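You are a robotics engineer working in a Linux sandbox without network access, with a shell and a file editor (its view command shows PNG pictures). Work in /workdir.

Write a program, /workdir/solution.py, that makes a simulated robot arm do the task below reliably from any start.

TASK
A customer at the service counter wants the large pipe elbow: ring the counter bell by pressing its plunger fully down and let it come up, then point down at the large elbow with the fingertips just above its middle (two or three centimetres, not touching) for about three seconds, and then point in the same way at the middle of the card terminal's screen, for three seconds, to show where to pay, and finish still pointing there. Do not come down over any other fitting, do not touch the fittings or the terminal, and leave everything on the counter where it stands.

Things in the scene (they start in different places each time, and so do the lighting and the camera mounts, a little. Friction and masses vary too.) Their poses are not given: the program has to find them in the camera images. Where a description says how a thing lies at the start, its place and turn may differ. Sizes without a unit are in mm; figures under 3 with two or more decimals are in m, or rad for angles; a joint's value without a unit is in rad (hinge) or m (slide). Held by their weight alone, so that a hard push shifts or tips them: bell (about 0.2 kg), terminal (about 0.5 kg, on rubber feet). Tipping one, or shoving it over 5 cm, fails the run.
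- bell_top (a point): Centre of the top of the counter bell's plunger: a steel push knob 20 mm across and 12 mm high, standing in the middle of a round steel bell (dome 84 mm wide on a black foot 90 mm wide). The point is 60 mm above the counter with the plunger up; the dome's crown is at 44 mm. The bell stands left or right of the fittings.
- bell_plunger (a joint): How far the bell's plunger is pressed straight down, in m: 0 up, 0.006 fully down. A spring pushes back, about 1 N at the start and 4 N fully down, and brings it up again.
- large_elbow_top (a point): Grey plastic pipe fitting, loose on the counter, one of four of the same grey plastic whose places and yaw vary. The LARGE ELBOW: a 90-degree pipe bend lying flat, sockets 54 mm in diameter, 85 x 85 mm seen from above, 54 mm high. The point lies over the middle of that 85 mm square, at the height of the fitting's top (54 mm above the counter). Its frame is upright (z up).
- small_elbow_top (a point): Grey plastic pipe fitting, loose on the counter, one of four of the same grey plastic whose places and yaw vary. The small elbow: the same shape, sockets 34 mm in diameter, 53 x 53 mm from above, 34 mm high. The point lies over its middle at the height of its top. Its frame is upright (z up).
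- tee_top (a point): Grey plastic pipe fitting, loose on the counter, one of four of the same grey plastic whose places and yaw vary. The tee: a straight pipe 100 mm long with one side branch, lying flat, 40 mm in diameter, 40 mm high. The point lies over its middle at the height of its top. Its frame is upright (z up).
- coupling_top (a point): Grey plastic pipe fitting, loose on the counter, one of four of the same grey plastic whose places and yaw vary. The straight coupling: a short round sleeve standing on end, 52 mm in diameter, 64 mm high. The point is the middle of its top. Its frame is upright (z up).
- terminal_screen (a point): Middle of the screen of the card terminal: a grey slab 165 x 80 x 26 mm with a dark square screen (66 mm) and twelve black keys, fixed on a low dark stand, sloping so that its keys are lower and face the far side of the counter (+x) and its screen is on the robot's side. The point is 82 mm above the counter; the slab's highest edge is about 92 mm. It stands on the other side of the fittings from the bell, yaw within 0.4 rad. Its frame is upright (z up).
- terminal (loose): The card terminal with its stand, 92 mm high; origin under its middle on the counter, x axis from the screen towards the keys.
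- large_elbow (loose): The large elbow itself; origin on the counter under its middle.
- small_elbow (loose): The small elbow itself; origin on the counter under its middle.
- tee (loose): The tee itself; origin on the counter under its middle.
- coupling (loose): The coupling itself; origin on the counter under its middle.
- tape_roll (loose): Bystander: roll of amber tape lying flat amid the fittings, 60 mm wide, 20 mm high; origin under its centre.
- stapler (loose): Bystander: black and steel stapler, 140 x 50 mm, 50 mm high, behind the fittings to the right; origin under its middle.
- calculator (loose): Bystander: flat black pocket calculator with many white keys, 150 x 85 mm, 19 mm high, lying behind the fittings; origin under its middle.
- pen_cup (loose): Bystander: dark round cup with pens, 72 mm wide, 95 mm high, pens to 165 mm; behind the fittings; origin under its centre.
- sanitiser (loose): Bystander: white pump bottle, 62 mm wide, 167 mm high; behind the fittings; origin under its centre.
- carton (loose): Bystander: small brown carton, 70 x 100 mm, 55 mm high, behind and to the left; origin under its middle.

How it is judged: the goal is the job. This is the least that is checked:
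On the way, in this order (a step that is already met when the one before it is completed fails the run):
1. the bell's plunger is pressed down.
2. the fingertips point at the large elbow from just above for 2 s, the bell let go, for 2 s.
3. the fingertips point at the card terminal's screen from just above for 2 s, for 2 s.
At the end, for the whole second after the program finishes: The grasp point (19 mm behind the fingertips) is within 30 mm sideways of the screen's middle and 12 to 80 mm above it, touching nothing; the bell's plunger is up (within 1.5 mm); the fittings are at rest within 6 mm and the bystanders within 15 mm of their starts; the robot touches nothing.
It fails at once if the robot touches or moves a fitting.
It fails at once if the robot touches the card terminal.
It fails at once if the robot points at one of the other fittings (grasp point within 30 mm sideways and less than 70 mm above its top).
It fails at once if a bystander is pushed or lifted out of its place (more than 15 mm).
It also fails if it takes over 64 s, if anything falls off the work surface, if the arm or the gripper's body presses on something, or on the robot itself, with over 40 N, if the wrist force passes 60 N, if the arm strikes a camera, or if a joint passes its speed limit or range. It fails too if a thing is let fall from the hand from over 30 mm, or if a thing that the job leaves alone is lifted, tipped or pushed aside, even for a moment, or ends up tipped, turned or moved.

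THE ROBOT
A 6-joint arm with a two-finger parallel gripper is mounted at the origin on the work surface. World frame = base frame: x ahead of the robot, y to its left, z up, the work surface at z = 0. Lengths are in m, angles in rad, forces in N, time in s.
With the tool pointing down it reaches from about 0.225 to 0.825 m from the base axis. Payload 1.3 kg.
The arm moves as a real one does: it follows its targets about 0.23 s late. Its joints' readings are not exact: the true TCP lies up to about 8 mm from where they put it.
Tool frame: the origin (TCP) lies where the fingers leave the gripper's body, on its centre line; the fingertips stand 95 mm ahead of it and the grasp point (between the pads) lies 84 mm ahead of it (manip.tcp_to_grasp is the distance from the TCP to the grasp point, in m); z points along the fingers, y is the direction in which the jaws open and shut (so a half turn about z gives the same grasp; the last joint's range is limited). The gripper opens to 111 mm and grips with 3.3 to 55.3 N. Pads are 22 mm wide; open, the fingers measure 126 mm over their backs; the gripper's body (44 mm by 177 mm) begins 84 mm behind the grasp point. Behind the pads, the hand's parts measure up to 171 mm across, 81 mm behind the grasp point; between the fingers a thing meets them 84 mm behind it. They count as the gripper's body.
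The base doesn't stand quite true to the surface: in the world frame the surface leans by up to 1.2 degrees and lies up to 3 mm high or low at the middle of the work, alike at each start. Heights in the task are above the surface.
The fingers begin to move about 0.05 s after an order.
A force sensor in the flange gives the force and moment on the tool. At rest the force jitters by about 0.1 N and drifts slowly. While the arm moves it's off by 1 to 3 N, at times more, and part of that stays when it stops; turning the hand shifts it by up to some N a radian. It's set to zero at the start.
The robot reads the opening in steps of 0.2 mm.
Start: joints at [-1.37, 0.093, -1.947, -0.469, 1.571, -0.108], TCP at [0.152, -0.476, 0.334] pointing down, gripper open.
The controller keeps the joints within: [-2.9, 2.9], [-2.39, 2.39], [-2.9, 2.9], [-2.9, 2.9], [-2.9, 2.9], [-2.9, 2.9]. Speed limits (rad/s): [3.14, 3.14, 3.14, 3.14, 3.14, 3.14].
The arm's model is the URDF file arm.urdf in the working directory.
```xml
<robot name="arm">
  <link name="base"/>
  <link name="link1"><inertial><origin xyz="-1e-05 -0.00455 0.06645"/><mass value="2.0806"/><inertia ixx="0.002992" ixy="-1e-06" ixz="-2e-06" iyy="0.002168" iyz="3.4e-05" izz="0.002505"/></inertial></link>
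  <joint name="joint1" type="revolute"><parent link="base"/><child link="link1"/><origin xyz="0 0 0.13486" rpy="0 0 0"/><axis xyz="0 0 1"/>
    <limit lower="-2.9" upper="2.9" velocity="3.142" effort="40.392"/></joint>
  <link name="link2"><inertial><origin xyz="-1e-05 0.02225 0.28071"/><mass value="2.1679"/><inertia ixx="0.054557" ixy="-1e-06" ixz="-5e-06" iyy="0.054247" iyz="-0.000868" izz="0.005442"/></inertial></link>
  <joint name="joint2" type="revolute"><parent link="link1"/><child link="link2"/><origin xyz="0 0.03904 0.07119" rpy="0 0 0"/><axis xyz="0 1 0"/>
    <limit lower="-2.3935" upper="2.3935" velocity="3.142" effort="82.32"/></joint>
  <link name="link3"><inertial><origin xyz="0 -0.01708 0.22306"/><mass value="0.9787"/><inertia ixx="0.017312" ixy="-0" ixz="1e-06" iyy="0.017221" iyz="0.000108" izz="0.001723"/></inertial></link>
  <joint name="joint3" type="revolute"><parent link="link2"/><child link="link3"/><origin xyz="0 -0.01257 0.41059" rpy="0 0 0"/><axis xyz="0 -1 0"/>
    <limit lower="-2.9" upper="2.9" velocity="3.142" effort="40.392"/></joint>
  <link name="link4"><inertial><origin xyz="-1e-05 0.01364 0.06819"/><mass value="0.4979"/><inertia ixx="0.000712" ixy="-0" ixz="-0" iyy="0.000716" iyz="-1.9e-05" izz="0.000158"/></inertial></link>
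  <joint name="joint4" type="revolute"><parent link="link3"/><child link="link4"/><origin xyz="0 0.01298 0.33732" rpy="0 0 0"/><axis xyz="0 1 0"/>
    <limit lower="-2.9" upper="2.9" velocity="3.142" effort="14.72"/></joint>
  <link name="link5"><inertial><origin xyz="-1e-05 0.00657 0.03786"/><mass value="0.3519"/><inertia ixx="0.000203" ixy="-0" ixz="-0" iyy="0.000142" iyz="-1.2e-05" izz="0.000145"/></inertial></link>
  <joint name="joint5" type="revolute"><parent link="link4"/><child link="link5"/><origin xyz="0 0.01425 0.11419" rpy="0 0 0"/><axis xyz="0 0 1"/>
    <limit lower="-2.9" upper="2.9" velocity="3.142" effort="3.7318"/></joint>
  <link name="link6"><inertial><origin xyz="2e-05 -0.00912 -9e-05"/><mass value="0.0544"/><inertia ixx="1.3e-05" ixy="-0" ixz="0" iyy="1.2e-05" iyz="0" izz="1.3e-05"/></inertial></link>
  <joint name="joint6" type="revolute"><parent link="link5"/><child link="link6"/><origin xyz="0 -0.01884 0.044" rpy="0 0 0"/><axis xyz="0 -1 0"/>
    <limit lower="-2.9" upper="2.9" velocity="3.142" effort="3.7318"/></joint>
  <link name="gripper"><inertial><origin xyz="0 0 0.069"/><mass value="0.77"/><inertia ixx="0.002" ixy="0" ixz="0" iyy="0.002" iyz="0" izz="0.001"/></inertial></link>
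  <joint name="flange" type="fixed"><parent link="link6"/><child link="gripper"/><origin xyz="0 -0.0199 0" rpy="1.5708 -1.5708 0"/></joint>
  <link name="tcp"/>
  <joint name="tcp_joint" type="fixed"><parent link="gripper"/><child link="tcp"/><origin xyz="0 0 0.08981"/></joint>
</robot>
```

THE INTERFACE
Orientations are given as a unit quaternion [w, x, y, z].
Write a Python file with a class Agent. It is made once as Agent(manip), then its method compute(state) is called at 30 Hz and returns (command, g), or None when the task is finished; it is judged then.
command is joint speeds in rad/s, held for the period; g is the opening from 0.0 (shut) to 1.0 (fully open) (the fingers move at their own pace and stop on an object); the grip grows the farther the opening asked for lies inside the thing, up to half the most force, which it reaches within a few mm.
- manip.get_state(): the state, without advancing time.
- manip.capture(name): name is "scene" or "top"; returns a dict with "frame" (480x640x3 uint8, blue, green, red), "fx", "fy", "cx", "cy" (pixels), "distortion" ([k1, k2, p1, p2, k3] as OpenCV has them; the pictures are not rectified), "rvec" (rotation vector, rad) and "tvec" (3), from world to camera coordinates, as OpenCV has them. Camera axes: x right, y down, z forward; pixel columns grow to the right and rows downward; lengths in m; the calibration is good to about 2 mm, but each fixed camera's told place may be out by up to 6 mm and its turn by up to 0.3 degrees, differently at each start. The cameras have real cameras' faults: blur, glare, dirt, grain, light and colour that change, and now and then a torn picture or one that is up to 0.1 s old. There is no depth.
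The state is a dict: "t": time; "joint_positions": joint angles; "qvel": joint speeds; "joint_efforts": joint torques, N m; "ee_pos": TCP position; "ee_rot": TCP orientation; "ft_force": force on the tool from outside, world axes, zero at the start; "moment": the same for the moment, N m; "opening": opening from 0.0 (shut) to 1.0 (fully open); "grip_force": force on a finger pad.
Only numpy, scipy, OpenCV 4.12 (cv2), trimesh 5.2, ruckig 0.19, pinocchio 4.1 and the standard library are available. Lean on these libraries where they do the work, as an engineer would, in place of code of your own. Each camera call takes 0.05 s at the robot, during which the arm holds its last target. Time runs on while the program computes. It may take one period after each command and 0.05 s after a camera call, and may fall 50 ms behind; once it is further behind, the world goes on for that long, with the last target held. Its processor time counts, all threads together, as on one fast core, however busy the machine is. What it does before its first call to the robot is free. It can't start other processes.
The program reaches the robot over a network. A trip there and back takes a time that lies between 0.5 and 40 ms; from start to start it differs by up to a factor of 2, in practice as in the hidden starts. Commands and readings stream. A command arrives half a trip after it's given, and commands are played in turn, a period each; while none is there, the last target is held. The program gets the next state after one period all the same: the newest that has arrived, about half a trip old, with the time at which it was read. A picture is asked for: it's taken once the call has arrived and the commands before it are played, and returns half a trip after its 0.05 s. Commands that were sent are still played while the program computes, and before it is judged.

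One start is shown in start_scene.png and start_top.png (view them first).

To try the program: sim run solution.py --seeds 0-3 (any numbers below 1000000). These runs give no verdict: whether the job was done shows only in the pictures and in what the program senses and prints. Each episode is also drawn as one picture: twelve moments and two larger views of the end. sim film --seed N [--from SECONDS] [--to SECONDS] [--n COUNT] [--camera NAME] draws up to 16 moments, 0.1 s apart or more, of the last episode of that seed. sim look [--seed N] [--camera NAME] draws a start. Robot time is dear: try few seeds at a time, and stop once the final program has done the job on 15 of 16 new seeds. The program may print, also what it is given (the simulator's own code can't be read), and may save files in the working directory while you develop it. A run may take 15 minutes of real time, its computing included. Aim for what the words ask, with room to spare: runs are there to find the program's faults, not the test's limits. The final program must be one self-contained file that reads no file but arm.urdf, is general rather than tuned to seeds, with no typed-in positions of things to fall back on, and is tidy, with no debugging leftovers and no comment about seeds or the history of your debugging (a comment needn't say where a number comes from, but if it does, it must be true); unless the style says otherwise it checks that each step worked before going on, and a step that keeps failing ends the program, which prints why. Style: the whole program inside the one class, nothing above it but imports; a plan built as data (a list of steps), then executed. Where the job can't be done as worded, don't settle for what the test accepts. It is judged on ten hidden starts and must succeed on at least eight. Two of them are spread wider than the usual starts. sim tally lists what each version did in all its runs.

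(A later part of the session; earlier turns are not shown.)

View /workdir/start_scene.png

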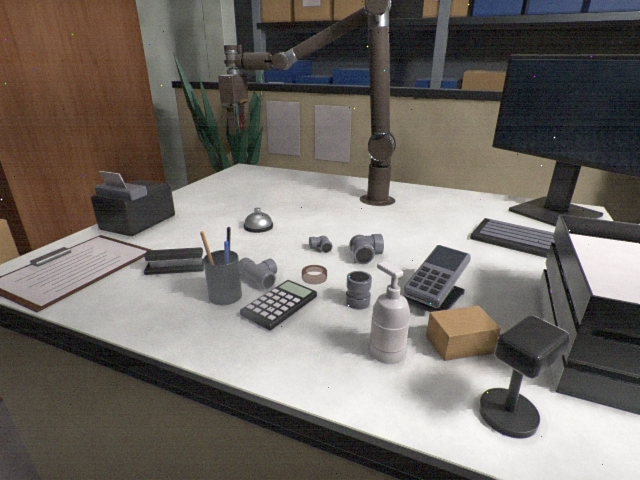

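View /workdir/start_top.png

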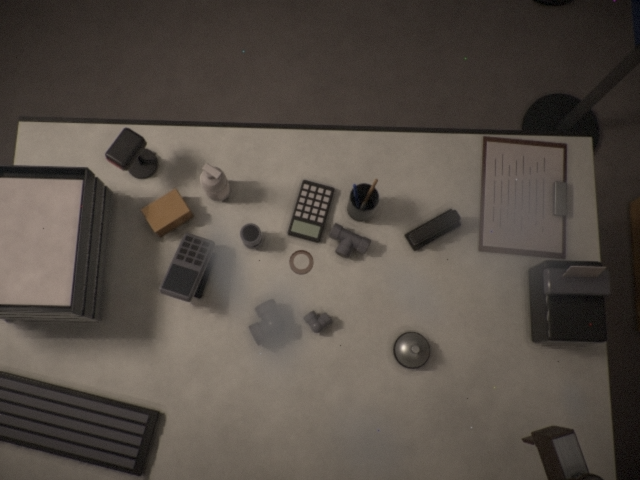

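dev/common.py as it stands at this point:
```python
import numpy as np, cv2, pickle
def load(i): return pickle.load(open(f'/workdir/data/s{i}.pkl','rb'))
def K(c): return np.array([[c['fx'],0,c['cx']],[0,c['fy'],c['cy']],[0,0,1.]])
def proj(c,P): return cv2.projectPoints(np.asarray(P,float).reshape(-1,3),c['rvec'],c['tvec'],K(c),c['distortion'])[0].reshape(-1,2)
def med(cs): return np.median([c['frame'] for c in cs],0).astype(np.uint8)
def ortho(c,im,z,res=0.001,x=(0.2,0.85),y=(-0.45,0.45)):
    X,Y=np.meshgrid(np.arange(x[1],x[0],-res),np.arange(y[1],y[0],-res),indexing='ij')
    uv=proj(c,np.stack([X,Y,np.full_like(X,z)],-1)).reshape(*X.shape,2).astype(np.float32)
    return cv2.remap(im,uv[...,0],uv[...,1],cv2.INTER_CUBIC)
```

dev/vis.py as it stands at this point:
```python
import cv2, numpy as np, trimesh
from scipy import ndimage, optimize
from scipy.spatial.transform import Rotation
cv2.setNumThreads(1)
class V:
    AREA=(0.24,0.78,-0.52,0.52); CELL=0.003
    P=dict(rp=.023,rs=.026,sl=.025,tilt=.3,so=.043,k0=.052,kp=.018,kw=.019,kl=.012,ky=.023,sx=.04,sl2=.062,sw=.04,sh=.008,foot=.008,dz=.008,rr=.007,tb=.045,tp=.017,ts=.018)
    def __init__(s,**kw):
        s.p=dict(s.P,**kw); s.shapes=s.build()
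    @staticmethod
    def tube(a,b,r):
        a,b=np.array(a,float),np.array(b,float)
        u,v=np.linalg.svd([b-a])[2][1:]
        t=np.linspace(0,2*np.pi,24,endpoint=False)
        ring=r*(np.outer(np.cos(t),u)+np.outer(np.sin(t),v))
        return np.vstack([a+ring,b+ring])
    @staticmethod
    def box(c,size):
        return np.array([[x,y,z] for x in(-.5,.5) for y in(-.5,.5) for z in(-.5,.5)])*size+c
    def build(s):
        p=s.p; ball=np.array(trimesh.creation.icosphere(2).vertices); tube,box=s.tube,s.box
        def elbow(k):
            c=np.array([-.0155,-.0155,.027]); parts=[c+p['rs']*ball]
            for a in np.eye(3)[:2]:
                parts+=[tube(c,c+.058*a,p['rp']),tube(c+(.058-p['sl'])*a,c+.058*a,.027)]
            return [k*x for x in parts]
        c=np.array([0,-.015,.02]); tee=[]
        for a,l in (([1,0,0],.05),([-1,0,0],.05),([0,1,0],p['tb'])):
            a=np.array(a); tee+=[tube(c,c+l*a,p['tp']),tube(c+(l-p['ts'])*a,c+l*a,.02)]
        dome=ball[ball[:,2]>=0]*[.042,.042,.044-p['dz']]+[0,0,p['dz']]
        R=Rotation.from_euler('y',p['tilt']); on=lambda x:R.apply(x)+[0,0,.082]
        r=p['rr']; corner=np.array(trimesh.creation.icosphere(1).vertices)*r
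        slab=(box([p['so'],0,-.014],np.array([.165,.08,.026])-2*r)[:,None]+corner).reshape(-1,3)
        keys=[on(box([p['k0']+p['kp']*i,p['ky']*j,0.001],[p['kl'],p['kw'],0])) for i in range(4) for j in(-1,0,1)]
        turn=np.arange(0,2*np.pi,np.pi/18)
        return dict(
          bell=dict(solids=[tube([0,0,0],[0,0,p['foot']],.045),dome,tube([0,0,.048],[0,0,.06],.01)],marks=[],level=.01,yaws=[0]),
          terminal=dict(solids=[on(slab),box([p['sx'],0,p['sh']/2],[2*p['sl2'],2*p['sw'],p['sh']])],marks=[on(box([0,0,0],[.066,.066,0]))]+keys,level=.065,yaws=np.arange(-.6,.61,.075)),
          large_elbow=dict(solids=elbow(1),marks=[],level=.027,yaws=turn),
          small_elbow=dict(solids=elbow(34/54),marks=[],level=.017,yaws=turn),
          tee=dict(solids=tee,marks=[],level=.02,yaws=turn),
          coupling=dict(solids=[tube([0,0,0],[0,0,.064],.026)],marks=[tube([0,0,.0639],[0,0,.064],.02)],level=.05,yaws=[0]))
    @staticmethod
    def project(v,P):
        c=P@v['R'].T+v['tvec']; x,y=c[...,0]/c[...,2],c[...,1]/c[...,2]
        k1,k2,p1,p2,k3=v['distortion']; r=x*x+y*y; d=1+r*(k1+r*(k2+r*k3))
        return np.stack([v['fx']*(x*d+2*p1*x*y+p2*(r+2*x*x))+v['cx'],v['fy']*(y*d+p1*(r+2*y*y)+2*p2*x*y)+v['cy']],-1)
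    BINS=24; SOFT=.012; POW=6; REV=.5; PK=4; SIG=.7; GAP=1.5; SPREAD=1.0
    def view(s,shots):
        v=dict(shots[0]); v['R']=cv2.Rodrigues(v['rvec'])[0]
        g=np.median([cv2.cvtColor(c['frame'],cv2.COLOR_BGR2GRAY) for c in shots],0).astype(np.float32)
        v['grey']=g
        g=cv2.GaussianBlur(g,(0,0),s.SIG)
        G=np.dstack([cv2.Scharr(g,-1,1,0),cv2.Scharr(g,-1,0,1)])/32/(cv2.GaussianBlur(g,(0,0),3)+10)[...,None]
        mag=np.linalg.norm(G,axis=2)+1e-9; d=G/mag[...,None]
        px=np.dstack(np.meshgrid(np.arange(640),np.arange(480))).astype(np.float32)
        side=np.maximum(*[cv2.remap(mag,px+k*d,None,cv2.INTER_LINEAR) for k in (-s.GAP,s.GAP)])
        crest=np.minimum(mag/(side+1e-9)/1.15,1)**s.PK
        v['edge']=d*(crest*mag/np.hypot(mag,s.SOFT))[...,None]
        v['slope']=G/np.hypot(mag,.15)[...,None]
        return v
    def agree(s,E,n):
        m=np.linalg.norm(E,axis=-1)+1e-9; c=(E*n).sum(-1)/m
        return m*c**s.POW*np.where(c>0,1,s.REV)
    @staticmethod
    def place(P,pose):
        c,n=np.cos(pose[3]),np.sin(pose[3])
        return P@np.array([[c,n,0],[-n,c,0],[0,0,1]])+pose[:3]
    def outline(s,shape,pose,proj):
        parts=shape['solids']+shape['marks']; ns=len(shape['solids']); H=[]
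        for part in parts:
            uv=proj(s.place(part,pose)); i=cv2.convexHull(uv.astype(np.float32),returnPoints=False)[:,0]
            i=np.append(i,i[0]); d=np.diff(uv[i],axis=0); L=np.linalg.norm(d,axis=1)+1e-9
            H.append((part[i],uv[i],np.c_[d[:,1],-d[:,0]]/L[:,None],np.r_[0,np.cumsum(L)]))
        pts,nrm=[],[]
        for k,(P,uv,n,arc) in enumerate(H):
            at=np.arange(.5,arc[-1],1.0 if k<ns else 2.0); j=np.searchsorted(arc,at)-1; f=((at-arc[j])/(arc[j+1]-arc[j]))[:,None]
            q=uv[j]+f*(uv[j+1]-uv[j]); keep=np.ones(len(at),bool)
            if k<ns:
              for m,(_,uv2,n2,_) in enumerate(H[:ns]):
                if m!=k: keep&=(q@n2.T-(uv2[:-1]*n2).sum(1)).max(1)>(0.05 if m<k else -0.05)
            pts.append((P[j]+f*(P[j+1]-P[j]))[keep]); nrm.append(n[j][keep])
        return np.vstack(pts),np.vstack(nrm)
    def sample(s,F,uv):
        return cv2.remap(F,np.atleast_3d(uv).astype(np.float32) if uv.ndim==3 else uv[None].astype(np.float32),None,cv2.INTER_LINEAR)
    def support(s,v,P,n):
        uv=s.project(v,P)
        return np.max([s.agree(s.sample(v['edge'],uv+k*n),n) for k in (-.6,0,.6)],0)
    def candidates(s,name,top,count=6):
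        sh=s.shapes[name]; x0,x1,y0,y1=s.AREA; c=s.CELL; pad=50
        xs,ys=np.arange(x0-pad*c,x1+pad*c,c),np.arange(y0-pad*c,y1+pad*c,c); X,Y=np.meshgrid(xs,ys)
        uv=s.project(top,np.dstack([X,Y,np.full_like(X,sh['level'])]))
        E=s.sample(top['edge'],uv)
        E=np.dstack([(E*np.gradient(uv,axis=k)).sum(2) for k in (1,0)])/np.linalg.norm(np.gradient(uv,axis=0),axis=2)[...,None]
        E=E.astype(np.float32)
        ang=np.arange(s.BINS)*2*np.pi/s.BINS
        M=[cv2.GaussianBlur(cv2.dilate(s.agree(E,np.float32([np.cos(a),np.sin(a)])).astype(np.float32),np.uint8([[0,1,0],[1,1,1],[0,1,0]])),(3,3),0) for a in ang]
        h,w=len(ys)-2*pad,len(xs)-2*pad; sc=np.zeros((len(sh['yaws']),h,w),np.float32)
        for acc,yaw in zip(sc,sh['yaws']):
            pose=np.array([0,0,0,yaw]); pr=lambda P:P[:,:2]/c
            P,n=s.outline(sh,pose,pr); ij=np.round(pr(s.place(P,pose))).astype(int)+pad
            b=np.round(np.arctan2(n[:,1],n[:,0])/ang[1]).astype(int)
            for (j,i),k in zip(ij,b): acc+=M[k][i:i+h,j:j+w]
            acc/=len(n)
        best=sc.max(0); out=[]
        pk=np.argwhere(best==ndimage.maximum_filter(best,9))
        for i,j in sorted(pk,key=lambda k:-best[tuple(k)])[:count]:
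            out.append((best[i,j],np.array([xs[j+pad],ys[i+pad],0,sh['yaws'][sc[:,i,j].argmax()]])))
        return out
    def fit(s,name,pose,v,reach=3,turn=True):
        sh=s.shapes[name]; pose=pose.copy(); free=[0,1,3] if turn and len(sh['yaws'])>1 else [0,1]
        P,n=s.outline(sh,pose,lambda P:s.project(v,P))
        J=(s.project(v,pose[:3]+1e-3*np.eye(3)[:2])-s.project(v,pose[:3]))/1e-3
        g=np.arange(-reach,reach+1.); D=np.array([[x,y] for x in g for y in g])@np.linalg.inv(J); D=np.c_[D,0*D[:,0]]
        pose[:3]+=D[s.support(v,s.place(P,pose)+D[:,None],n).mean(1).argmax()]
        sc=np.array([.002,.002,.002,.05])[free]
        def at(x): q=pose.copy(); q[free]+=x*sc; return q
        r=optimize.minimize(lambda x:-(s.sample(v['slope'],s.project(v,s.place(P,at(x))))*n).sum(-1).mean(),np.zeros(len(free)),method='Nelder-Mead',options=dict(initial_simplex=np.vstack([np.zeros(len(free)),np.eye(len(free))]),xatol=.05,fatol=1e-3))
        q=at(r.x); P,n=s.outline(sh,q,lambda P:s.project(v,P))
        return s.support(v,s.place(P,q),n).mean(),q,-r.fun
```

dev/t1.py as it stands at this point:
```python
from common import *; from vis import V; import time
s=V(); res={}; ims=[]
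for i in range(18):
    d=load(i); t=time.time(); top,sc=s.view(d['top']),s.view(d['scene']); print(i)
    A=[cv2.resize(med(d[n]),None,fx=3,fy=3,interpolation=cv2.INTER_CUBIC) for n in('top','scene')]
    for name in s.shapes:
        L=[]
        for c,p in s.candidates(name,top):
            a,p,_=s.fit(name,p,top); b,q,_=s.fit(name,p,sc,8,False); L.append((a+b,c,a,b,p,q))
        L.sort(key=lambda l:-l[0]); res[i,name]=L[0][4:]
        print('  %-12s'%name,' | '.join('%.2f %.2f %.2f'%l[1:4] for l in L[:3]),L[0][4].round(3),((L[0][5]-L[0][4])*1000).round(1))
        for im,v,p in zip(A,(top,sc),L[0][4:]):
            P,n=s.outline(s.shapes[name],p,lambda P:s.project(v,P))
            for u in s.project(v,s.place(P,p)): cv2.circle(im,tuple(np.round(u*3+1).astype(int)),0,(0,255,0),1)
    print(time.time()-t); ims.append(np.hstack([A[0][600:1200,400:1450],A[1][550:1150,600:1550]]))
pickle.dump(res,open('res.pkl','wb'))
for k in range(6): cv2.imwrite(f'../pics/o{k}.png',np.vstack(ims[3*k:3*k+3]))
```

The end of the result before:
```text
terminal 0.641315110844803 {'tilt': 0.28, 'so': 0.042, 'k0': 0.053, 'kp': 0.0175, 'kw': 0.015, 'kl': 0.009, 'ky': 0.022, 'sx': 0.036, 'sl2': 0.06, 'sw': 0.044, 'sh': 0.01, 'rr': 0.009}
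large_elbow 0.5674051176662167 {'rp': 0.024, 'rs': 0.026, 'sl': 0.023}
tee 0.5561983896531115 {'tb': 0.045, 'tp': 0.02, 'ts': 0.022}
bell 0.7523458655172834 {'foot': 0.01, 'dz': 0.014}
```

```bash
cd /workdir; cat > solution.py <<'E'
"""Ring the counter bell, point at the large pipe elbow, then point at the card terminal's screen."""
import cv2
import numpy as np
import pinocchio as pin
import ruckig
import trimesh
from scipy import ndimage, optimize
from scipy.spatial.transform import Rotation


class Agent:
    """Finds things by matching their 3D outlines in both cameras, and the hand likewise.

    All sightings feed one least-squares fit of the cameras' errors, the counter's lean and the
    things' places, so that the targets come out in the frame in which the arm reads its joints.
    A pose is (x, y, z, yaw); the hand's pose is that of its fingertips, pointing down.
    """

    class StepFailed(Exception):
        """A step's check did not pass; the message says why."""

    DT = 1 / 30
    CAMERAS = ("top", "scene")
    TRIES = 3
    FINGER_LENGTH = 0.095
    TRAVEL_HEIGHT = 0.21              # fingertips clear the tallest things in the work area
    LOOK_GAP = 0.06                   # fingertips over a target while the hand is sighted
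    PLUNGER_TRAVEL = 0.006
    AREA = ((0.24, 0.78), (-0.52, 0.52))
    CELL = 0.003                      # grid of the coarse search
    DIRECTIONS = 24                   # edge directions told apart in the coarse search

    def __init__(self, manip):
        cv2.setNumThreads(1)
        self.manip = manip
        self.shapes = self.make_shapes()

    # ------------------------------------------------------------------ shapes

    @staticmethod
    def tube(start, end, radius):
        start, end = np.array(start, float), np.array(end, float)
        angle = np.linspace(0, 2 * np.pi, 24, endpoint=False)
        ring = radius * np.c_[np.cos(angle), np.sin(angle)] @ np.linalg.svd([end - start])[2][1:]
        return np.vstack([start + ring, end + ring])

    @staticmethod
    def box(centre, size):
        return (np.array(list(np.ndindex(2, 2, 2))) - 0.5) * size + centre

    def make_shapes(self):
        """Each thing as convex `solids` and dark flat `marks` (corners, facing direction).

        `top` is the height of the point aimed at, `level` that of the outline seen from above.
        """
        tube, box = self.tube, self.box
        ball = np.array(trimesh.creation.icosphere(2).vertices)
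        up = np.array([0, 0, 1.0])
        all_round = np.arange(0, 2 * np.pi, np.pi / 18)

        def fitting(hub, arms, radius):
            hub = np.array([*hub, radius])
            solids, marks = [], []
            for arm in np.array(arms, float):
                axis, mouth = arm / np.linalg.norm(arm), hub + arm
                solids += [tube(hub, mouth, 0.88 * radius),
                           tube(mouth - 0.9 * radius * axis, mouth, radius)]
                marks.append((tube(mouth - 1e-5 * axis, mouth, 0.78 * radius), axis))
            return dict(solids=solids, marks=marks, top=2 * radius, level=radius, yaws=all_round)

        def elbow(side, radius):
            hub, arm = radius - side / 2, side - radius
            shape = fitting([hub, hub], [[arm, 0, 0], [0, arm, 0]], radius)
            shape["solids"].append([hub, hub, radius] + 0.96 * radius * ball)
            return shape

        slope = Rotation.from_euler("y", 0.28)
        screen = np.array([0, 0, 0.082])
        rounding = 0.008
        slab = box([0.042, 0, -0.014], np.array([0.165, 0.08, 0.026]) - 2 * rounding)
        slab = (slab[:, None] + rounding * ball[:42]).reshape(-1, 3)
        panels = [box([0, 0, 0], [0.066, 0.066, 0])]
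        panels += [box([0.053 + 0.0175 * row, 0.022 * column, 0.001], [0.011, 0.016, 0])
                   for row in range(4) for column in (-1, 0, 1)]
        dome = ball[ball[:, 2] >= 0] * [0.042, 0.042, 0.032] + 0.012 * up
        fingers = np.vstack([box([0, 0, 0], [0.022, 0.012, 0]), box(0.08 * up, [0.022, 0.026, 0])])
        return {
            "bell": dict(
                solids=[tube(0 * up, 0.01 * up, 0.045), dome, tube(0.048 * up, 0.06 * up, 0.01)],
                marks=[], top=0.06, level=0.01, yaws=[0.0]),
            "terminal": dict(
                solids=[slope.apply(slab) + screen, box([0.036, 0, 0.005], [0.12, 0.088, 0.01])],
                marks=[(slope.apply(panel) + screen, slope.apply(up)) for panel in panels],
                top=0.082, level=0.065, yaws=np.linspace(-0.6, 0.6, 17)),
            "coupling": dict(
                solids=[tube(0 * up, 0.064 * up, 0.026)],
                marks=[(tube(0.0639 * up, 0.064 * up, 0.02), up)],
                top=0.064, level=0.05, yaws=[0.0]),
            "large_elbow": elbow(0.085, 0.027),
            "small_elbow": elbow(0.053, 0.017),
            "tee": fitting([0, -0.0125], [[0.05, 0, 0], [-0.05, 0, 0], [0, 0.045, 0]], 0.02),
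            "hand": dict(
                solids=[box(0.1335 * up, [0.044, 0.177, 0.077]), fingers],
                marks=[], level=0.13, yaws=[0.0]),
        }

    # ------------------------------------------------------------------ pictures

    @staticmethod
    def place(points, pose):
        cos, sin = np.cos(pose[3]), np.sin(pose[3])
        return points @ np.array([[cos, sin, 0], [-sin, cos, 0], [0, 0, 1]]) + pose[:3]

    @staticmethod
    def sample(image, pixels):
        grid = pixels.reshape(-1, pixels.shape[-2], 2).astype(np.float32)
        return cv2.remap(image, grid, None, cv2.INTER_LINEAR)

    def project(self, camera, points, error=None):
        """Pixels of world points; `error` is the camera's (turn, shift), by default as fitted."""
        lens = self.lenses[camera]
        error = self.camera_errors[camera] if error is None else error
        turn = cv2.Rodrigues(error[:3])[0]
        local = points @ (turn @ cv2.Rodrigues(lens["rvec"])[0]).T + turn @ lens["tvec"] + error[3:]
        x, y = local[..., 0] / local[..., 2], local[..., 1] / local[..., 2]
        k1, k2, p1, p2, k3 = lens["distortion"]
        r2 = x * x + y * y
        radial = 1 + r2 * (k1 + r2 * (k2 + r2 * k3))
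        u = x * radial + 2 * p1 * x * y + p2 * (r2 + 2 * x * x)
        v = y * radial + 2 * p2 * x * y + p1 * (r2 + 2 * y * y)
        return np.stack([lens["fx"] * u + lens["cx"], lens["fy"] * v + lens["cy"]], -1)

    def look(self, count):
        """Takes new pictures; their median drops grain and torn frames."""
        shots = [[self.manip.capture(camera) for camera in self.CAMERAS] for _ in range(count)]
        self.lenses, self.slopes, self.edges = {}, {}, {}
        for camera, series in zip(self.CAMERAS, zip(*shots)):
            grey = np.median([cv2.cvtColor(s["frame"], cv2.COLOR_BGR2GRAY) for s in series], 0)
            self.lenses[camera] = series[0]
            self.slopes[camera], self.edges[camera] = self.edge_fields(grey.astype(np.float32))

    def edge_fields(self, grey):
        """Brightness gradients twice: smooth for fine fitting, and thinned to even crests."""
        grey = cv2.GaussianBlur(grey, (0, 0), 0.7)
        gradient = np.dstack([cv2.Scharr(grey, -1, 1, 0), cv2.Scharr(grey, -1, 0, 1)]) / 32
        gradient /= cv2.GaussianBlur(grey, (0, 0), 3)[..., None] + 10
        size = np.hypot(gradient[..., 0], gradient[..., 1]) + 1e-9
        direction = gradient / size[..., None]
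        pixels = np.dstack(np.indices(grey.shape, np.float32)[::-1])
        beside = np.maximum(*[self.sample(size, pixels + d * direction) for d in (-1.5, 1.5)])
        crest = np.minimum(size / (1.15 * beside + 1e-9), 1) ** 4
        return (gradient / np.hypot(size, 0.15)[..., None],
                gradient * (crest / np.hypot(size, self.SOFT))[..., None])
    SOFT=.012; REV=.5

    def agreement(self, edges, normals):
        """0 to 1: is there an edge with this normal? Things are mostly darker than the counter."""
        size = np.hypot(edges[..., 0], edges[..., 1]) + 1e-9
        cos = (edges[..., 0] * normals[..., 0] + edges[..., 1] * normals[..., 1]) / size
        square = cos * cos
        return size * square * square * square * np.where(cos > 0, 1, self.REV).astype(np.float32)

    # ------------------------------------------------------------------ outline matching

    def outline(self, name, pose, project):
        """Points (thing's frame) along the silhouette and marks, with outward picture normals."""
        solids = self.shapes[name]["solids"]
        middle = project(pose[:3])
        sight = -np.cross(*(project(pose[:3] + 1e-3 * np.eye(3)) - middle).T)
        sight = self.place(sight / np.linalg.norm(sight), [0, 0, 0, -pose[3]])
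        marks = [mark for mark, facing in self.shapes[name]["marks"] if facing @ sight > 0.4]
        hulls = []
        for part in solids + marks:
            pixels = project(self.place(part, pose))
            ring = cv2.convexHull(pixels.astype(np.float32), returnPoints=False)[:, 0]
            ring = np.append(ring, ring[0])
            sides = np.diff(pixels[ring], axis=0)
            lengths = np.linalg.norm(sides, axis=1) + 1e-9
            normals = sides[:, ::-1] * [1, -1] / lengths[:, None]
            hulls.append((part[ring], pixels[ring], normals, np.r_[0, np.cumsum(lengths)]))
        all_points, all_normals = [], []
        for i, (corners, pixels, normals, arc) in enumerate(hulls):
            along = np.arange(0.5, arc[-1], 1.0 if i < len(solids) else 2.0)
            side = np.searchsorted(arc, along) - 1
            share = ((along - arc[side]) / np.diff(arc)[side])[:, None]
            spots = pixels[side] + share * np.diff(pixels, axis=0)[side]
            shown = np.ones(len(along), bool)
            for j, (_, other, outward, _) in enumerate(hulls[:len(solids)]):
                if j != i and i < len(solids):
                    distance = (spots @ outward.T - (other[:-1] * outward).sum(1)).max(1)
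                    shown &= distance > (0.05 if j < i else -0.05)
            all_points.append((corners[side] + share * np.diff(corners, axis=0)[side])[shown])
            all_normals.append(normals[side][shown])
        return np.vstack(all_points), np.vstack(all_normals)

    def support(self, camera, pixels, normals):
        """The share of an outline that lies on matching edges."""
        found = [self.agreement(self.sample(self.edges[camera], pixels + d * normals), normals)
                 for d in (-0.6, 0, 0.6)]
        return np.max(found, 0).mean(1)

    def search(self, name, count):
        """The best poses of a thing in a coarse sweep of the top picture over places and yaws."""
        shape, pad = self.shapes[name], 50
        xs, ys = [np.arange(low - pad * self.CELL, high + pad * self.CELL, self.CELL)
                  for low, high in self.AREA]
        x, y = np.meshgrid(xs, ys)
        pixels = self.project("top", np.dstack([x, y, np.full_like(x, shape["level"])]))
        axes = np.array([np.diff(pixels, axis=k).mean((0, 1)) for k in (1, 0)])
        axes /= np.linalg.norm(axes, axis=1, keepdims=True)
        edges = self.sample(self.edges["top"], pixels)
        cross = cv2.getStructuringElement(cv2.MORPH_CROSS, (3, 3))
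        step = 2 * np.pi / self.DIRECTIONS
        maps = []
        for angle in step * np.arange(self.DIRECTIONS):
            found = self.agreement(edges, np.float32([np.cos(angle), np.sin(angle)] @ axes))
            maps.append(cv2.GaussianBlur(cv2.dilate(found, cross), (3, 3), 0))
        rows, columns = len(ys) - 2 * pad, len(xs) - 2 * pad
        scores = np.zeros((len(shape["yaws"]), rows, columns), np.float32)
        for score, yaw in zip(scores, shape["yaws"]):
            pose = np.array([0, 0, 0, yaw])
            points, normals = self.outline(name, pose, lambda p: p[..., :2] * [1, -1] / self.CELL)
            cells = np.round(self.place(points, pose)[:, :2] / self.CELL).astype(int) + pad
            bins = np.round(np.arctan2(-normals[:, 1], normals[:, 0]) / step).astype(int)
            for (j, i), k in zip(cells, bins):
                score += maps[k][i:i + rows, j:j + columns]
            score /= len(points)
        peaks = np.argwhere(scores == ndimage.maximum_filter(scores, (5, 7, 7), mode="wrap"))
        peaks = peaks[np.argsort(-scores[tuple(peaks.T)])[:count]]
        return [np.array([*self.on_counter([xs[j + pad], ys[i + pad]]), shape["yaws"][k]])
                for k, i, j in peaks]

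    def match(self, name, camera, pose, reach, turn=False):
        """Slides an outline up to `reach` pixels onto the picture; returns (support, pose, pixel).

        The pose is the given one moved level; the pixel is where its reference point is seen.
        """
        points, normals = self.outline(name, pose, lambda p: self.project(camera, p))
        reference = pose[:3] + [0, 0, self.shapes[name]["level"]]

        def drawn(change):
            return self.project(camera, self.place(points, pose + [0, 0, 0, 0.04 * change[2]]))

        def misfit(change):
            pixels = (drawn(change) if turn else unmoved) + change[:2]
            return -(self.sample(self.slopes[camera], pixels) * normals).sum(-1).mean()

        unmoved = drawn(np.zeros(3))
        shifts = np.array(list(np.ndindex(2 * reach + 1, 2 * reach + 1))) - reach
        start = shifts[self.support(camera, unmoved + shifts[:, None], normals).argmax()]
        start = np.r_[start, 0.0] if turn else start.astype(float)
        simplex = np.vstack([start, start + 0.7 * np.eye(len(start))])
        change = optimize.minimize(misfit, start, method="Nelder-Mead", options=dict(
            initial_simplex=simplex, xatol=0.05, fatol=1e-3)).x
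        change = np.r_[change, 0.0][:3]
        pixel = self.project(camera, reference)
        per_metre = (self.project(camera, reference + 1e-3 * np.eye(3)[:2]) - pixel) / 1e-3
        moved = pose + [*np.linalg.solve(per_metre.T, change[:2]), 0, 0.04 * change[2]]
        points, normals = self.outline(name, moved, lambda p: self.project(camera, p))
        score = self.support(camera, self.project(camera, self.place(points, moved)), normals)[0]
        return score, moved, pixel + change[:2]

    def identify(self, name, count, reach):
        """Checks the top camera's candidates in both cameras; returns them, best first."""
        found = []
        for guess in self.search(name, count):
            if any(np.linalg.norm(guess[:2] - pose[:2]) < 0.05 for pose in self.things.values()):
                continue
            above, pose, top_pixel = self.match(
                name, "top", guess, 3, turn=len(self.shapes[name]["yaws"]) > 1)
            aside, _, scene_pixel = self.match(name, "scene", pose, reach)
            found.append(dict(score=(above + aside) / 2, pose=pose,
                              top=(above, top_pixel), scene=(aside, scene_pixel)))
        return sorted(found, key=lambda candidate: -candidate["score"])

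    # ------------------------------------------------------------------ joint fit

    def on_counter(self, place, lean=None):
        height, slope_x, slope_y = self.lean if lean is None else lean
        return np.array([*place, height + slope_x * (place[0] - 0.5) + slope_y * place[1]])

    def adjust(self):
        """Fits the cameras' errors, the counter and the things' places to all measurements."""
        spread = np.r_[np.tile([0.005] * 6, 2), 0.004, 0.012, 0.012]

        def unpack(x):
            errors = x[:15] * spread
            return (dict(zip(self.CAMERAS, errors[:12].reshape(2, 6))), errors[12:],
                    dict(zip(self.things, x[15:].reshape(-1, 2) * 1e-2)))

        def residuals(x):
            errors, lean, places = unpack(x)
            misses = []
            for camera, name, pixel, hand in self.sightings:
                foot = hand if name == "hand" else self.on_counter(places[name], lean)
                point = foot + [0, 0, self.shapes[name]["level"]]
                misses += list((self.project(camera, point, errors[camera]) - pixel) / 0.5)
            misses += [(self.on_counter(point[:2], lean)[2] - point[2]) / 0.0007
                       for point in self.felt]
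            misses = np.array(misses)
            return np.r_[x[:15], misses / (1 + (misses / 2) ** 2) ** 0.25]

        start = np.r_[np.zeros(15), [100 * v for pose in self.things.values() for v in pose[:2]]]
        self.camera_errors, self.lean, places = unpack(optimize.least_squares(residuals, start).x)
        for name, place in places.items():
            self.things[name][:3] = self.on_counter(place)
E
cat > dev/h.py <<'E'
import sys; sys.path.insert(0,'/workdir'); sys.path.insert(0,'/workdir/dev')
from common import *; import time, os
os.chdir('/workdir')
from solution import Agent
np.set_printoptions(suppress=True,linewidth=170,precision=4)
class Fake:
    def __init__(s,d): s.d=d; s.i={'top':0,'scene':0}
    def capture(s,n): s.i[n]+=1; return s.d[n][s.i[n]%len(s.d[n])]
def fresh(d):
    a=Agent(Fake(d)); a.camera_errors={c:np.zeros(6) for c in a.CAMERAS}; a.lean=np.zeros(3); a.things={}; a.sightings=[]; a.felt=[]; return a
def draw(a,d,items,z=3):
    out=[]
    for c in a.CAMERAS:
        im=cv2.resize(med(d[c]),None,fx=z,fy=z,interpolation=cv2.INTER_CUBIC)
        for name,p in items:
            P,n=a.outline(name,p,lambda P:a.project(c,P))
            for u in a.project(c,a.place(P,p)): cv2.circle(im,tuple(np.round(u*z+(z-1)/2).astype(int)),0,(0,0,255) if name=='large_elbow' else (0,255,0),1)
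        out.append(im)
    return out
E
cat > dev/t4.py <<'E'
from h import *
from multiprocessing import Pool
def one(i):
    d=load(i); a=fresh(d); t=time.process_time(); a.look(5); o='%d\n'%i
    for group,count,reach in ((('bell','terminal','coupling'),5,10),(('large_elbow','tee','small_elbow'),25,1)):
        for name in group:
            L=a.identify(name,count,reach); b=L[0]; a.things[name]=b['pose']
            R=[l for l in L if np.linalg.norm(l['pose'][:2]-b['pose'][:2])>.008]
            o+='  %-12s %s m=%.2f '%(name,b['pose'].round(3),b['score']-R[0]['score'] if R else 1)+' | '.join('%.2f %.2f (%d)'%(l['top'][0],l['scene'][0],1000*np.linalg.norm(l['pose'][:2]-b['pose'][:2])) for l in [b]+R[:2])+'\n'
            a.sightings+=[(c,name,b[c][1],None) for c in a.CAMERAS if c=='top' or b[c][0]>.5]
        a.adjust()
    A=draw(a,d,a.things.items())
    return o+'  %s %.1f'%(a.lean,time.process_time()-t),np.hstack([A[0][600:1200,400:1450],A[1][550:1150,600:1550]])
R=Pool(4).map(one,range(18))
for o,_ in R: print(o)
for k in range(6): cv2.imwrite(f'pics/o{k}.png',np.vstack([r[1] for r in R[3*k:3*k+3]]))
E
cd dev; OMP_NUM_THREADS=1 python t4.py
```

```text
0
  bell         [0.421 0.264 0.    0.   ] m=0.50 0.91 0.88 (0) | 0.42 0.36 (231) | 0.42 0.31 (268)
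  terminal     [ 0.526 -0.139  0.     0.181] m=0.10 0.71 0.60 (0) | 0.50 0.62 (15) | 0.42 0.31 (264)
  coupling     [ 0.669 -0.023  0.     0.   ] m=0.24 0.72 0.68 (0) | 0.65 0.27 (114) | 0.29 0.43 (190)
  large_elbow  [ 0.481  0.04  -0.001  1.017] m=0.27 0.66 0.76 (0) | 0.51 0.37 (293) | 0.50 0.35 (291)
  tee          [ 0.415 -0.129 -0.002  0.228] m=0.09 0.54 0.63 (0) | 0.37 0.62 (17) | 0.50 0.36 (381)
  small_elbow  [ 0.665  0.114 -0.002  6.006] m=0.13 0.59 0.43 (0) | 0.48 0.28 (392) | 0.39 0.33 (91)
  [-0.001  -0.0044  0.0115] 3.2
1
  bell         [0.378 0.31  0.    0.   ] m=0.21 0.88 0.80 (0) | 0.46 0.80 (21) | 0.41 0.39 (498)
  terminal     [ 0.367 -0.3    0.    -0.097] m=0.37 0.76 0.67 (0) | 0.41 0.27 (486) | 0.41 0.27 (485)
  coupling     [0.687 0.143 0.    0.   ] m=0.19 0.66 0.68 (0) | 0.67 0.27 (198) | 0.40 0.32 (188)
  large_elbow  [ 0.523 -0.142 -0.     5.905] m=0.16 0.75 0.65 (0) | 0.42 0.66 (20) | 0.51 0.41 (286)
  tee          [ 0.63  -0.083  0.001  3.444] m=0.18 0.50 0.66 (0) | 0.45 0.35 (421) | 0.39 0.35 (285)
  small_elbow  [0.508 0.076 0.003 1.693] m=0.25 0.69 0.66 (0) | 0.49 0.36 (30) | 0.46 0.38 (30)
  [0.0021 0.0002 0.0137] 3.3
2
  bell         [ 0.514 -0.342  0.     0.   ] m=0.44 0.91 0.73 (0) | 0.41 0.36 (262) | 0.33 0.30 (640)
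  terminal     [0.376 0.281 0.    0.335] m=0.12 0.65 0.70 (0) | 0.43 0.68 (16) | 0.45 0.27 (461)
  coupling     [0.45  0.115 0.    0.   ] m=0.22 0.66 0.81 (0) | 0.70 0.32 (158) | 0.44 0.19 (187)
  large_elbow  [ 0.469 -0.08  -0.001  4.489] m=0.32 0.73 0.85 (0) | 0.45 0.49 (18) | 0.46 0.41 (20)
  tee          [ 0.637 -0.066 -0.002  4.357] m=0.10 0.67 0.71 (0) | 0.47 0.70 (18) | 0.35 0.37 (437)
  small_elbow  [0.638 0.107 0.001 3.48 ] m=0.12 0.54 0.41 (0) | 0.33 0.38 (487) | 0.42 0.28 (391)
  [ 0.     -0.0021  0.0135] 2.8
3
  bell         [0.613 0.201 0.    0.   ] m=0.39 0.89 0.65 (0) | 0.37 0.39 (270) | 0.33 0.40 (244)
  terminal     [ 0.494 -0.259  0.     0.07 ] m=0.11 0.73 0.69 (0) | 0.52 0.69 (15) | 0.45 0.23 (384)
  coupling     [0.419 0.102 0.    0.   ] m=0.18 0.54 0.77 (0) | 0.71 0.25 (166) | 0.37 0.23 (258)
  large_elbow  [ 0.472  0.004 -0.     2.628] m=0.14 0.45 0.69 (0) | 0.53 0.33 (291) | 0.46 0.34 (268)
  tee          [ 0.641 -0.071  0.     0.404] m=0.32 0.58 0.75 (0) | 0.36 0.33 (178) | 0.42 0.27 (182)
  small_elbow  [0.67  0.074 0.002 4.39 ] m=0.10 0.55 0.57 (0) | 0.38 0.55 (15) | 0.46 0.38 (340)
  [-0.0003  0.0033  0.0098] 3.1
4
  bell         [0.529 0.194 0.    0.   ] m=0.33 0.86 0.58 (0) | 0.47 0.31 (394) | 0.42 0.34 (331)
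  terminal     [ 0.414 -0.402  0.     0.287] m=0.43 0.73 0.69 (0) | 0.41 0.15 (525) | 0.23 0.26 (252)
  coupling     [0.617 0.077 0.    0.   ] m=0.29 0.67 0.81 (0) | 0.62 0.27 (106) | 0.42 0.35 (334)
  large_elbow  [ 0.641 -0.173 -0.002  5.336] m=0.20 0.78 0.66 (0) | 0.41 0.63 (21) | 0.50 0.27 (228)
  tee          [0.451 0.118 0.002 4.708] m=0.18 0.48 0.62 (0) | 0.45 0.28 (410) | 0.36 0.35 (12)
  small_elbow  [ 0.418 -0.107 -0.001  3.406] m=0.25 0.53 0.77 (0) | 0.47 0.34 (297) | 0.46 0.34 (297)
  [0.0004 0.0003 0.0116] 3.2
5
  bell         [ 0.382 -0.407  0.     0.   ] m=0.50 0.91 0.85 (0) | 0.38 0.39 (533) | 0.35 0.40 (701)
  terminal     [0.444 0.278 0.    0.014] m=0.12 0.61 0.71 (0) | 0.38 0.70 (15) | 0.41 0.25 (431)
  coupling     [ 0.431 -0.07   0.     0.   ] m=0.19 0.60 0.83 (0) | 0.71 0.34 (122) | 0.42 0.41 (310)
  large_elbow  [ 0.6   -0.099 -0.001  1.485] m=0.00 0.46 0.29 (0) | 0.34 0.41 (387) | 0.42 0.31 (27)
  tee          [0.533 0.271 0.005 4.653] m=0.01 0.40 0.24 (0) | 0.36 0.25 (15) | 0.30 0.30 (266)
  small_elbow  [0.67  0.066 0.002 4.279] m=0.22 0.69 0.61 (0) | 0.45 0.40 (112) | 0.50 0.23 (373)
  [0.0008 0.001  0.0135] 2.7
6
  bell         [0.39  0.338 0.    0.   ] m=0.25 0.89 0.83 (0) | 0.40 0.82 (20) | 0.44 0.30 (247)
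  terminal     [ 0.439 -0.403  0.     0.009] m=0.39 0.75 0.66 (0) | 0.43 0.21 (529) | 0.41 0.22 (529)
  coupling     [ 0.653 -0.065  0.     0.   ] m=0.26 0.70 0.82 (0) | 0.66 0.34 (139) | 0.36 0.31 (220)
  large_elbow  [0.573 0.177 0.002 4.614] m=0.13 0.70 0.68 (0) | 0.44 0.67 (19) | 0.47 0.39 (8)
  tee          [0.448 0.065 0.001 4.964] m=0.13 0.44 0.57 (0) | 0.47 0.29 (482) | 0.43 0.30 (19)
  small_elbow  [ 0.435 -0.062  0.     1.892] m=0.20 0.56 0.81 (0) | 0.45 0.52 (27) | 0.40 0.40 (34)
  [0.0007 0.0009 0.0113] 3.2
7
  bell         [ 0.495 -0.276  0.     0.   ] m=0.52 0.92 0.81 (0) | 0.41 0.28 (369) | 0.38 0.31 (485)
  terminal     [0.497 0.373 0.    0.058] m=0.14 0.67 0.66 (0) | 0.42 0.65 (16) | 0.35 0.29 (497)
  coupling     [0.494 0.109 0.    0.   ] m=0.19 0.59 0.75 (0) | 0.65 0.30 (111) | 0.37 0.30 (189)
  large_elbow  [0.614 0.196 0.002 1.964] m=0.20 0.79 0.58 (0) | 0.56 0.40 (285) | 0.52 0.37 (279)
  tee          [ 0.657 -0.093 -0.001  1.902] m=0.23 0.57 0.66 (0) | 0.44 0.35 (24) | 0.41 0.34 (682)
  small_elbow  [ 0.489 -0.085 -0.001  5.088] m=0.12 0.63 0.72 (0) | 0.41 0.71 (18) | 0.44 0.45 (18)
  [0.0001 0.0017 0.0097] 2.9
8
  bell         [0.415 0.248 0.    0.   ] m=0.39 0.88 0.80 (0) | 0.46 0.45 (266) | 0.49 0.25 (301)
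  terminal     [ 0.339 -0.256  0.    -0.261] m=0.33 0.75 0.63 (0) | 0.45 0.27 (492) | 0.44 0.27 (491)
  coupling     [0.447 0.072 0.    0.   ] m=0.13 0.64 0.61 (0) | 0.72 0.27 (127) | 0.33 0.36 (363)
  large_elbow  [ 0.595  0.065 -0.     1.722] m=0.10 0.76 0.48 (0) | 0.51 0.54 (20) | 0.50 0.31 (378)
  tee          [ 0.633 -0.113 -0.002  4.559] m=0.11 0.63 0.58 (0) | 0.44 0.56 (18) | 0.43 0.35 (360)
  small_elbow  [ 0.447 -0.094 -0.002  5.596] m=0.22 0.53 0.67 (0) | 0.48 0.28 (273) | 0.47 0.29 (268)
  [-0.0009 -0.0001  0.0065] 3.1
9
  bell         [0.436 0.374 0.    0.   ] m=0.29 0.63 0.82 (0) | 0.46 0.42 (246) | 0.36 0.41 (230)
  terminal     [ 0.539 -0.239  0.     0.325] m=0.33 0.66 0.59 (0) | 0.41 0.17 (324) | 0.29 0.29 (272)
  coupling     [0.637 0.094 0.    0.   ] m=0.09 0.58 0.59 (0) | 0.71 0.29 (117) | 0.44 0.25 (232)
  large_elbow  [0.404 0.15  0.003 2.031] m=0.09 0.35 0.56 (0) | 0.48 0.25 (375) | 0.48 0.25 (375)
  tee          [ 0.721 -0.265 -0.003  1.735] m=0.06 0.41 0.34 (0) | 0.36 0.27 (132) | 0.39 0.23 (149)
  small_elbow  [ 0.447 -0.055  0.     2.843] m=0.26 0.48 0.83 (0) | 0.44 0.35 (12) | 0.43 0.36 (17)
  [0.0007 0.0044 0.0112] 3.1
10
  bell         [ 0.37  -0.317  0.     0.   ] m=0.47 0.91 0.84 (0) | 0.42 0.39 (133) | 0.35 0.38 (121)
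  terminal     [ 0.501  0.301  0.    -0.118] m=0.35 0.61 0.74 (0) | 0.44 0.22 (372) | 0.43 0.22 (372)
  coupling     [ 0.678 -0.07   0.     0.   ] m=0.21 0.62 0.81 (0) | 0.71 0.30 (125) | 0.33 0.27 (153)
  large_elbow  [ 0.441 -0.173 -0.002  0.016] m=0.26 0.73 0.70 (0) | 0.47 0.45 (25) | 0.54 0.30 (373)
  tee          [0.513 0.094 0.001 5.531] m=0.28 0.58 0.63 (0) | 0.45 0.20 (244) | 0.40 0.23 (252)
  small_elbow  [0.633 0.108 0.002 2.115] m=0.24 0.60 0.74 (0) | 0.42 0.44 (182) | 0.46 0.36 (201)
  [0.0003 0.0021 0.0129] 2.8
11
  bell         [ 0.512 -0.231  0.     0.   ] m=0.52 0.87 0.87 (0) | 0.34 0.37 (154) | 0.36 0.33 (501)
  terminal     [0.386 0.232 0.    0.349] m=0.15 0.64 0.70 (0) | 0.40 0.65 (30) | 0.41 0.18 (381)
  coupling     [ 0.428 -0.072  0.     0.   ] m=0.23 0.60 0.85 (0) | 0.67 0.31 (162) | 0.42 0.23 (211)
  large_elbow  [0.457 0.251 0.002 1.958] m=0.05 0.45 0.46 (0) | 0.37 0.43 (155) | 0.59 0.21 (342)
  tee          [ 0.605 -0.1   -0.001  0.343] m=0.08 0.45 0.64 (0) | 0.41 0.52 (17) | 0.43 0.35 (398)
  small_elbow  [0.453 0.143 0.001 3.823] m=0.14 0.42 0.54 (0) | 0.40 0.27 (417) | 0.41 0.23 (422)
  [-0.0007 -0.003   0.0021] 3.2
12
  bell         [0.436 0.185 0.    0.   ] m=0.47 0.83 0.86 (0) | 0.41 0.35 (377) | 0.41 0.34 (504)
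  terminal     [ 0.444 -0.389  0.     0.072] m=0.40 0.75 0.65 (0) | 0.46 0.15 (436) | 0.45 0.15 (436)
  coupling     [ 0.601 -0.137  0.     0.   ] m=0.29 0.74 0.82 (0) | 0.66 0.32 (96) | 0.33 0.40 (132)
  large_elbow  [ 0.581 -0.013 -0.     3.788] m=0.30 0.65 0.76 (0) | 0.54 0.27 (132) | 0.56 0.23 (123)
  tee          [ 0.392 -0.129 -0.001  6.18 ] m=0.12 0.70 0.80 (0) | 0.47 0.80 (15) | 0.36 0.67 (43)
  small_elbow  [0.397 0.032 0.    3.692] m=0.27 0.58 0.81 (0) | 0.46 0.40 (463) | 0.49 0.28 (430)
  [-0.0001  0.002   0.0099] 3.1
13
  bell         [ 0.613 -0.326  0.     0.   ] m=0.49 0.90 0.82 (0) | 0.41 0.34 (277) | 0.41 0.24 (375)
  terminal     [0.496 0.337 0.    0.394] m=0.27 0.53 0.68 (0) | 0.45 0.23 (419) | 0.44 0.23 (419)
  coupling     [ 0.664 -0.031  0.     0.   ] m=0.19 0.65 0.82 (0) | 0.35 0.75 (62) | 0.68 0.20 (136)
  large_elbow  [0.382 0.204 0.003 3.386] m=0.21 0.53 0.81 (0) | 0.43 0.50 (37) | 0.55 0.25 (439)
  tee          [0.64  0.08  0.001 1.638] m=0.23 0.54 0.71 (0) | 0.47 0.32 (574) | 0.45 0.34 (567)
  small_elbow  [ 0.441 -0.088  0.     3.229] m=0.26 0.56 0.83 (0) | 0.45 0.40 (19) | 0.41 0.42 (21)
  [0.0011 0.0033 0.0091] 3.2
14
  bell         [ 0.434 -0.265  0.     0.   ] m=0.47 0.88 0.88 (0) | 0.43 0.38 (230) | 0.36 0.37 (210)
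  terminal     [ 0.489  0.235  0.    -0.371] m=0.33 0.74 0.68 (0) | 0.43 0.33 (354) | 0.22 0.31 (753)
  coupling     [ 0.618 -0.043  0.     0.   ] m=0.19 0.66 0.79 (0) | 0.69 0.38 (86) | 0.28 0.65 (62)
  large_elbow  [ 0.478 -0.032 -0.001  1.882] m=0.19 0.59 0.76 (0) | 0.32 0.66 (20) | 0.51 0.32 (242)
  tee          [ 0.713 -0.32  -0.005  4.768] m=0.01 0.46 0.35 (0) | 0.42 0.37 (152) | 0.42 0.37 (169)
  small_elbow  [0.647 0.129 0.001 1.564] m=0.17 0.59 0.47 (0) | 0.42 0.30 (95) | 0.43 0.28 (103)
  [-0.0001  0.0001  0.0134] 3.1
15
  bell         [ 0.53  -0.301  0.     0.   ] m=0.50 0.91 0.83 (0) | 0.46 0.28 (191) | 0.42 0.24 (730)
  terminal     [0.343 0.397 0.    0.237] m=0.26 0.54 0.61 (0) | 0.44 0.18 (573) | 0.25 0.22 (931)
  coupling     [ 0.653 -0.052  0.     0.   ] m=0.22 0.77 0.62 (0) | 0.67 0.29 (122) | 0.26 0.40 (53)
  large_elbow  [ 0.515 -0.101 -0.002  5.51 ] m=0.12 0.77 0.72 (0) | 0.52 0.72 (20) | 0.45 0.70 (36)
  tee          [ 0.653  0.109 -0.001  1.924] m=0.07 0.59 0.50 (0) | 0.46 0.51 (23) | 0.40 0.42 (172)
  small_elbow  [0.471 0.096 0.    5.409] m=0.30 0.72 0.67 (0) | 0.50 0.28 (18) | 0.43 0.34 (456)
  [-0.0008 -0.0075  0.0108] 3.3
16
  bell         [0.417 0.247 0.    0.   ] m=0.52 0.89 0.88 (0) | 0.36 0.37 (311) | 0.36 0.37 (208)
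  terminal     [ 0.476 -0.421  0.    -0.1  ] m=0.09 0.70 0.48 (0) | 0.50 0.50 (15) | 0.40 0.19 (513)
  coupling     [ 0.509 -0.13   0.     0.   ] m=0.21 0.58 0.83 (0) | 0.68 0.32 (118) | 0.28 0.53 (66)
  large_elbow  [ 0.693  0.155 -0.     3.687] m=0.09 0.46 0.46 (0) | 0.34 0.40 (589) | 0.51 0.18 (167)
  tee          [ 0.492  0.069 -0.001  1.264] m=0.27 0.50 0.77 (0) | 0.55 0.20 (320) | 0.41 0.26 (391)
  small_elbow  [ 0.624 -0.118 -0.004  2.034] m=0.07 0.57 0.70 (0) | 0.43 0.70 (19) | 0.47 0.34 (253)
  [-0.0019 -0.0049  0.011 ] 2.6
17
  bell         [ 0.566 -0.218  0.     0.   ] m=0.33 0.90 0.54 (0) | 0.42 0.36 (125) | 0.44 0.29 (307)
  terminal     [0.461 0.213 0.    0.254] m=0.13 0.74 0.73 (0) | 0.51 0.71 (15) | 0.45 0.20 (355)
  coupling     [ 0.429 -0.077  0.     0.   ] m=0.28 0.58 0.80 (0) | 0.59 0.24 (272) | 0.49 0.25 (404)
  large_elbow  [ 0.666 -0.148 -0.001  2.965] m=0.07 0.65 0.38 (0) | 0.54 0.36 (191) | 0.46 0.37 (388)
  tee          [0.483 0.079 0.    0.913] m=0.01 0.29 0.57 (0) | 0.43 0.41 (434) | 0.45 0.36 (161)
  small_elbow  [0.68  0.022 0.    0.919] m=0.31 0.70 0.80 (0) | 0.50 0.39 (226) | 0.43 0.43 (249)
  [-0.0002  0.006   0.0079] 3.4
```

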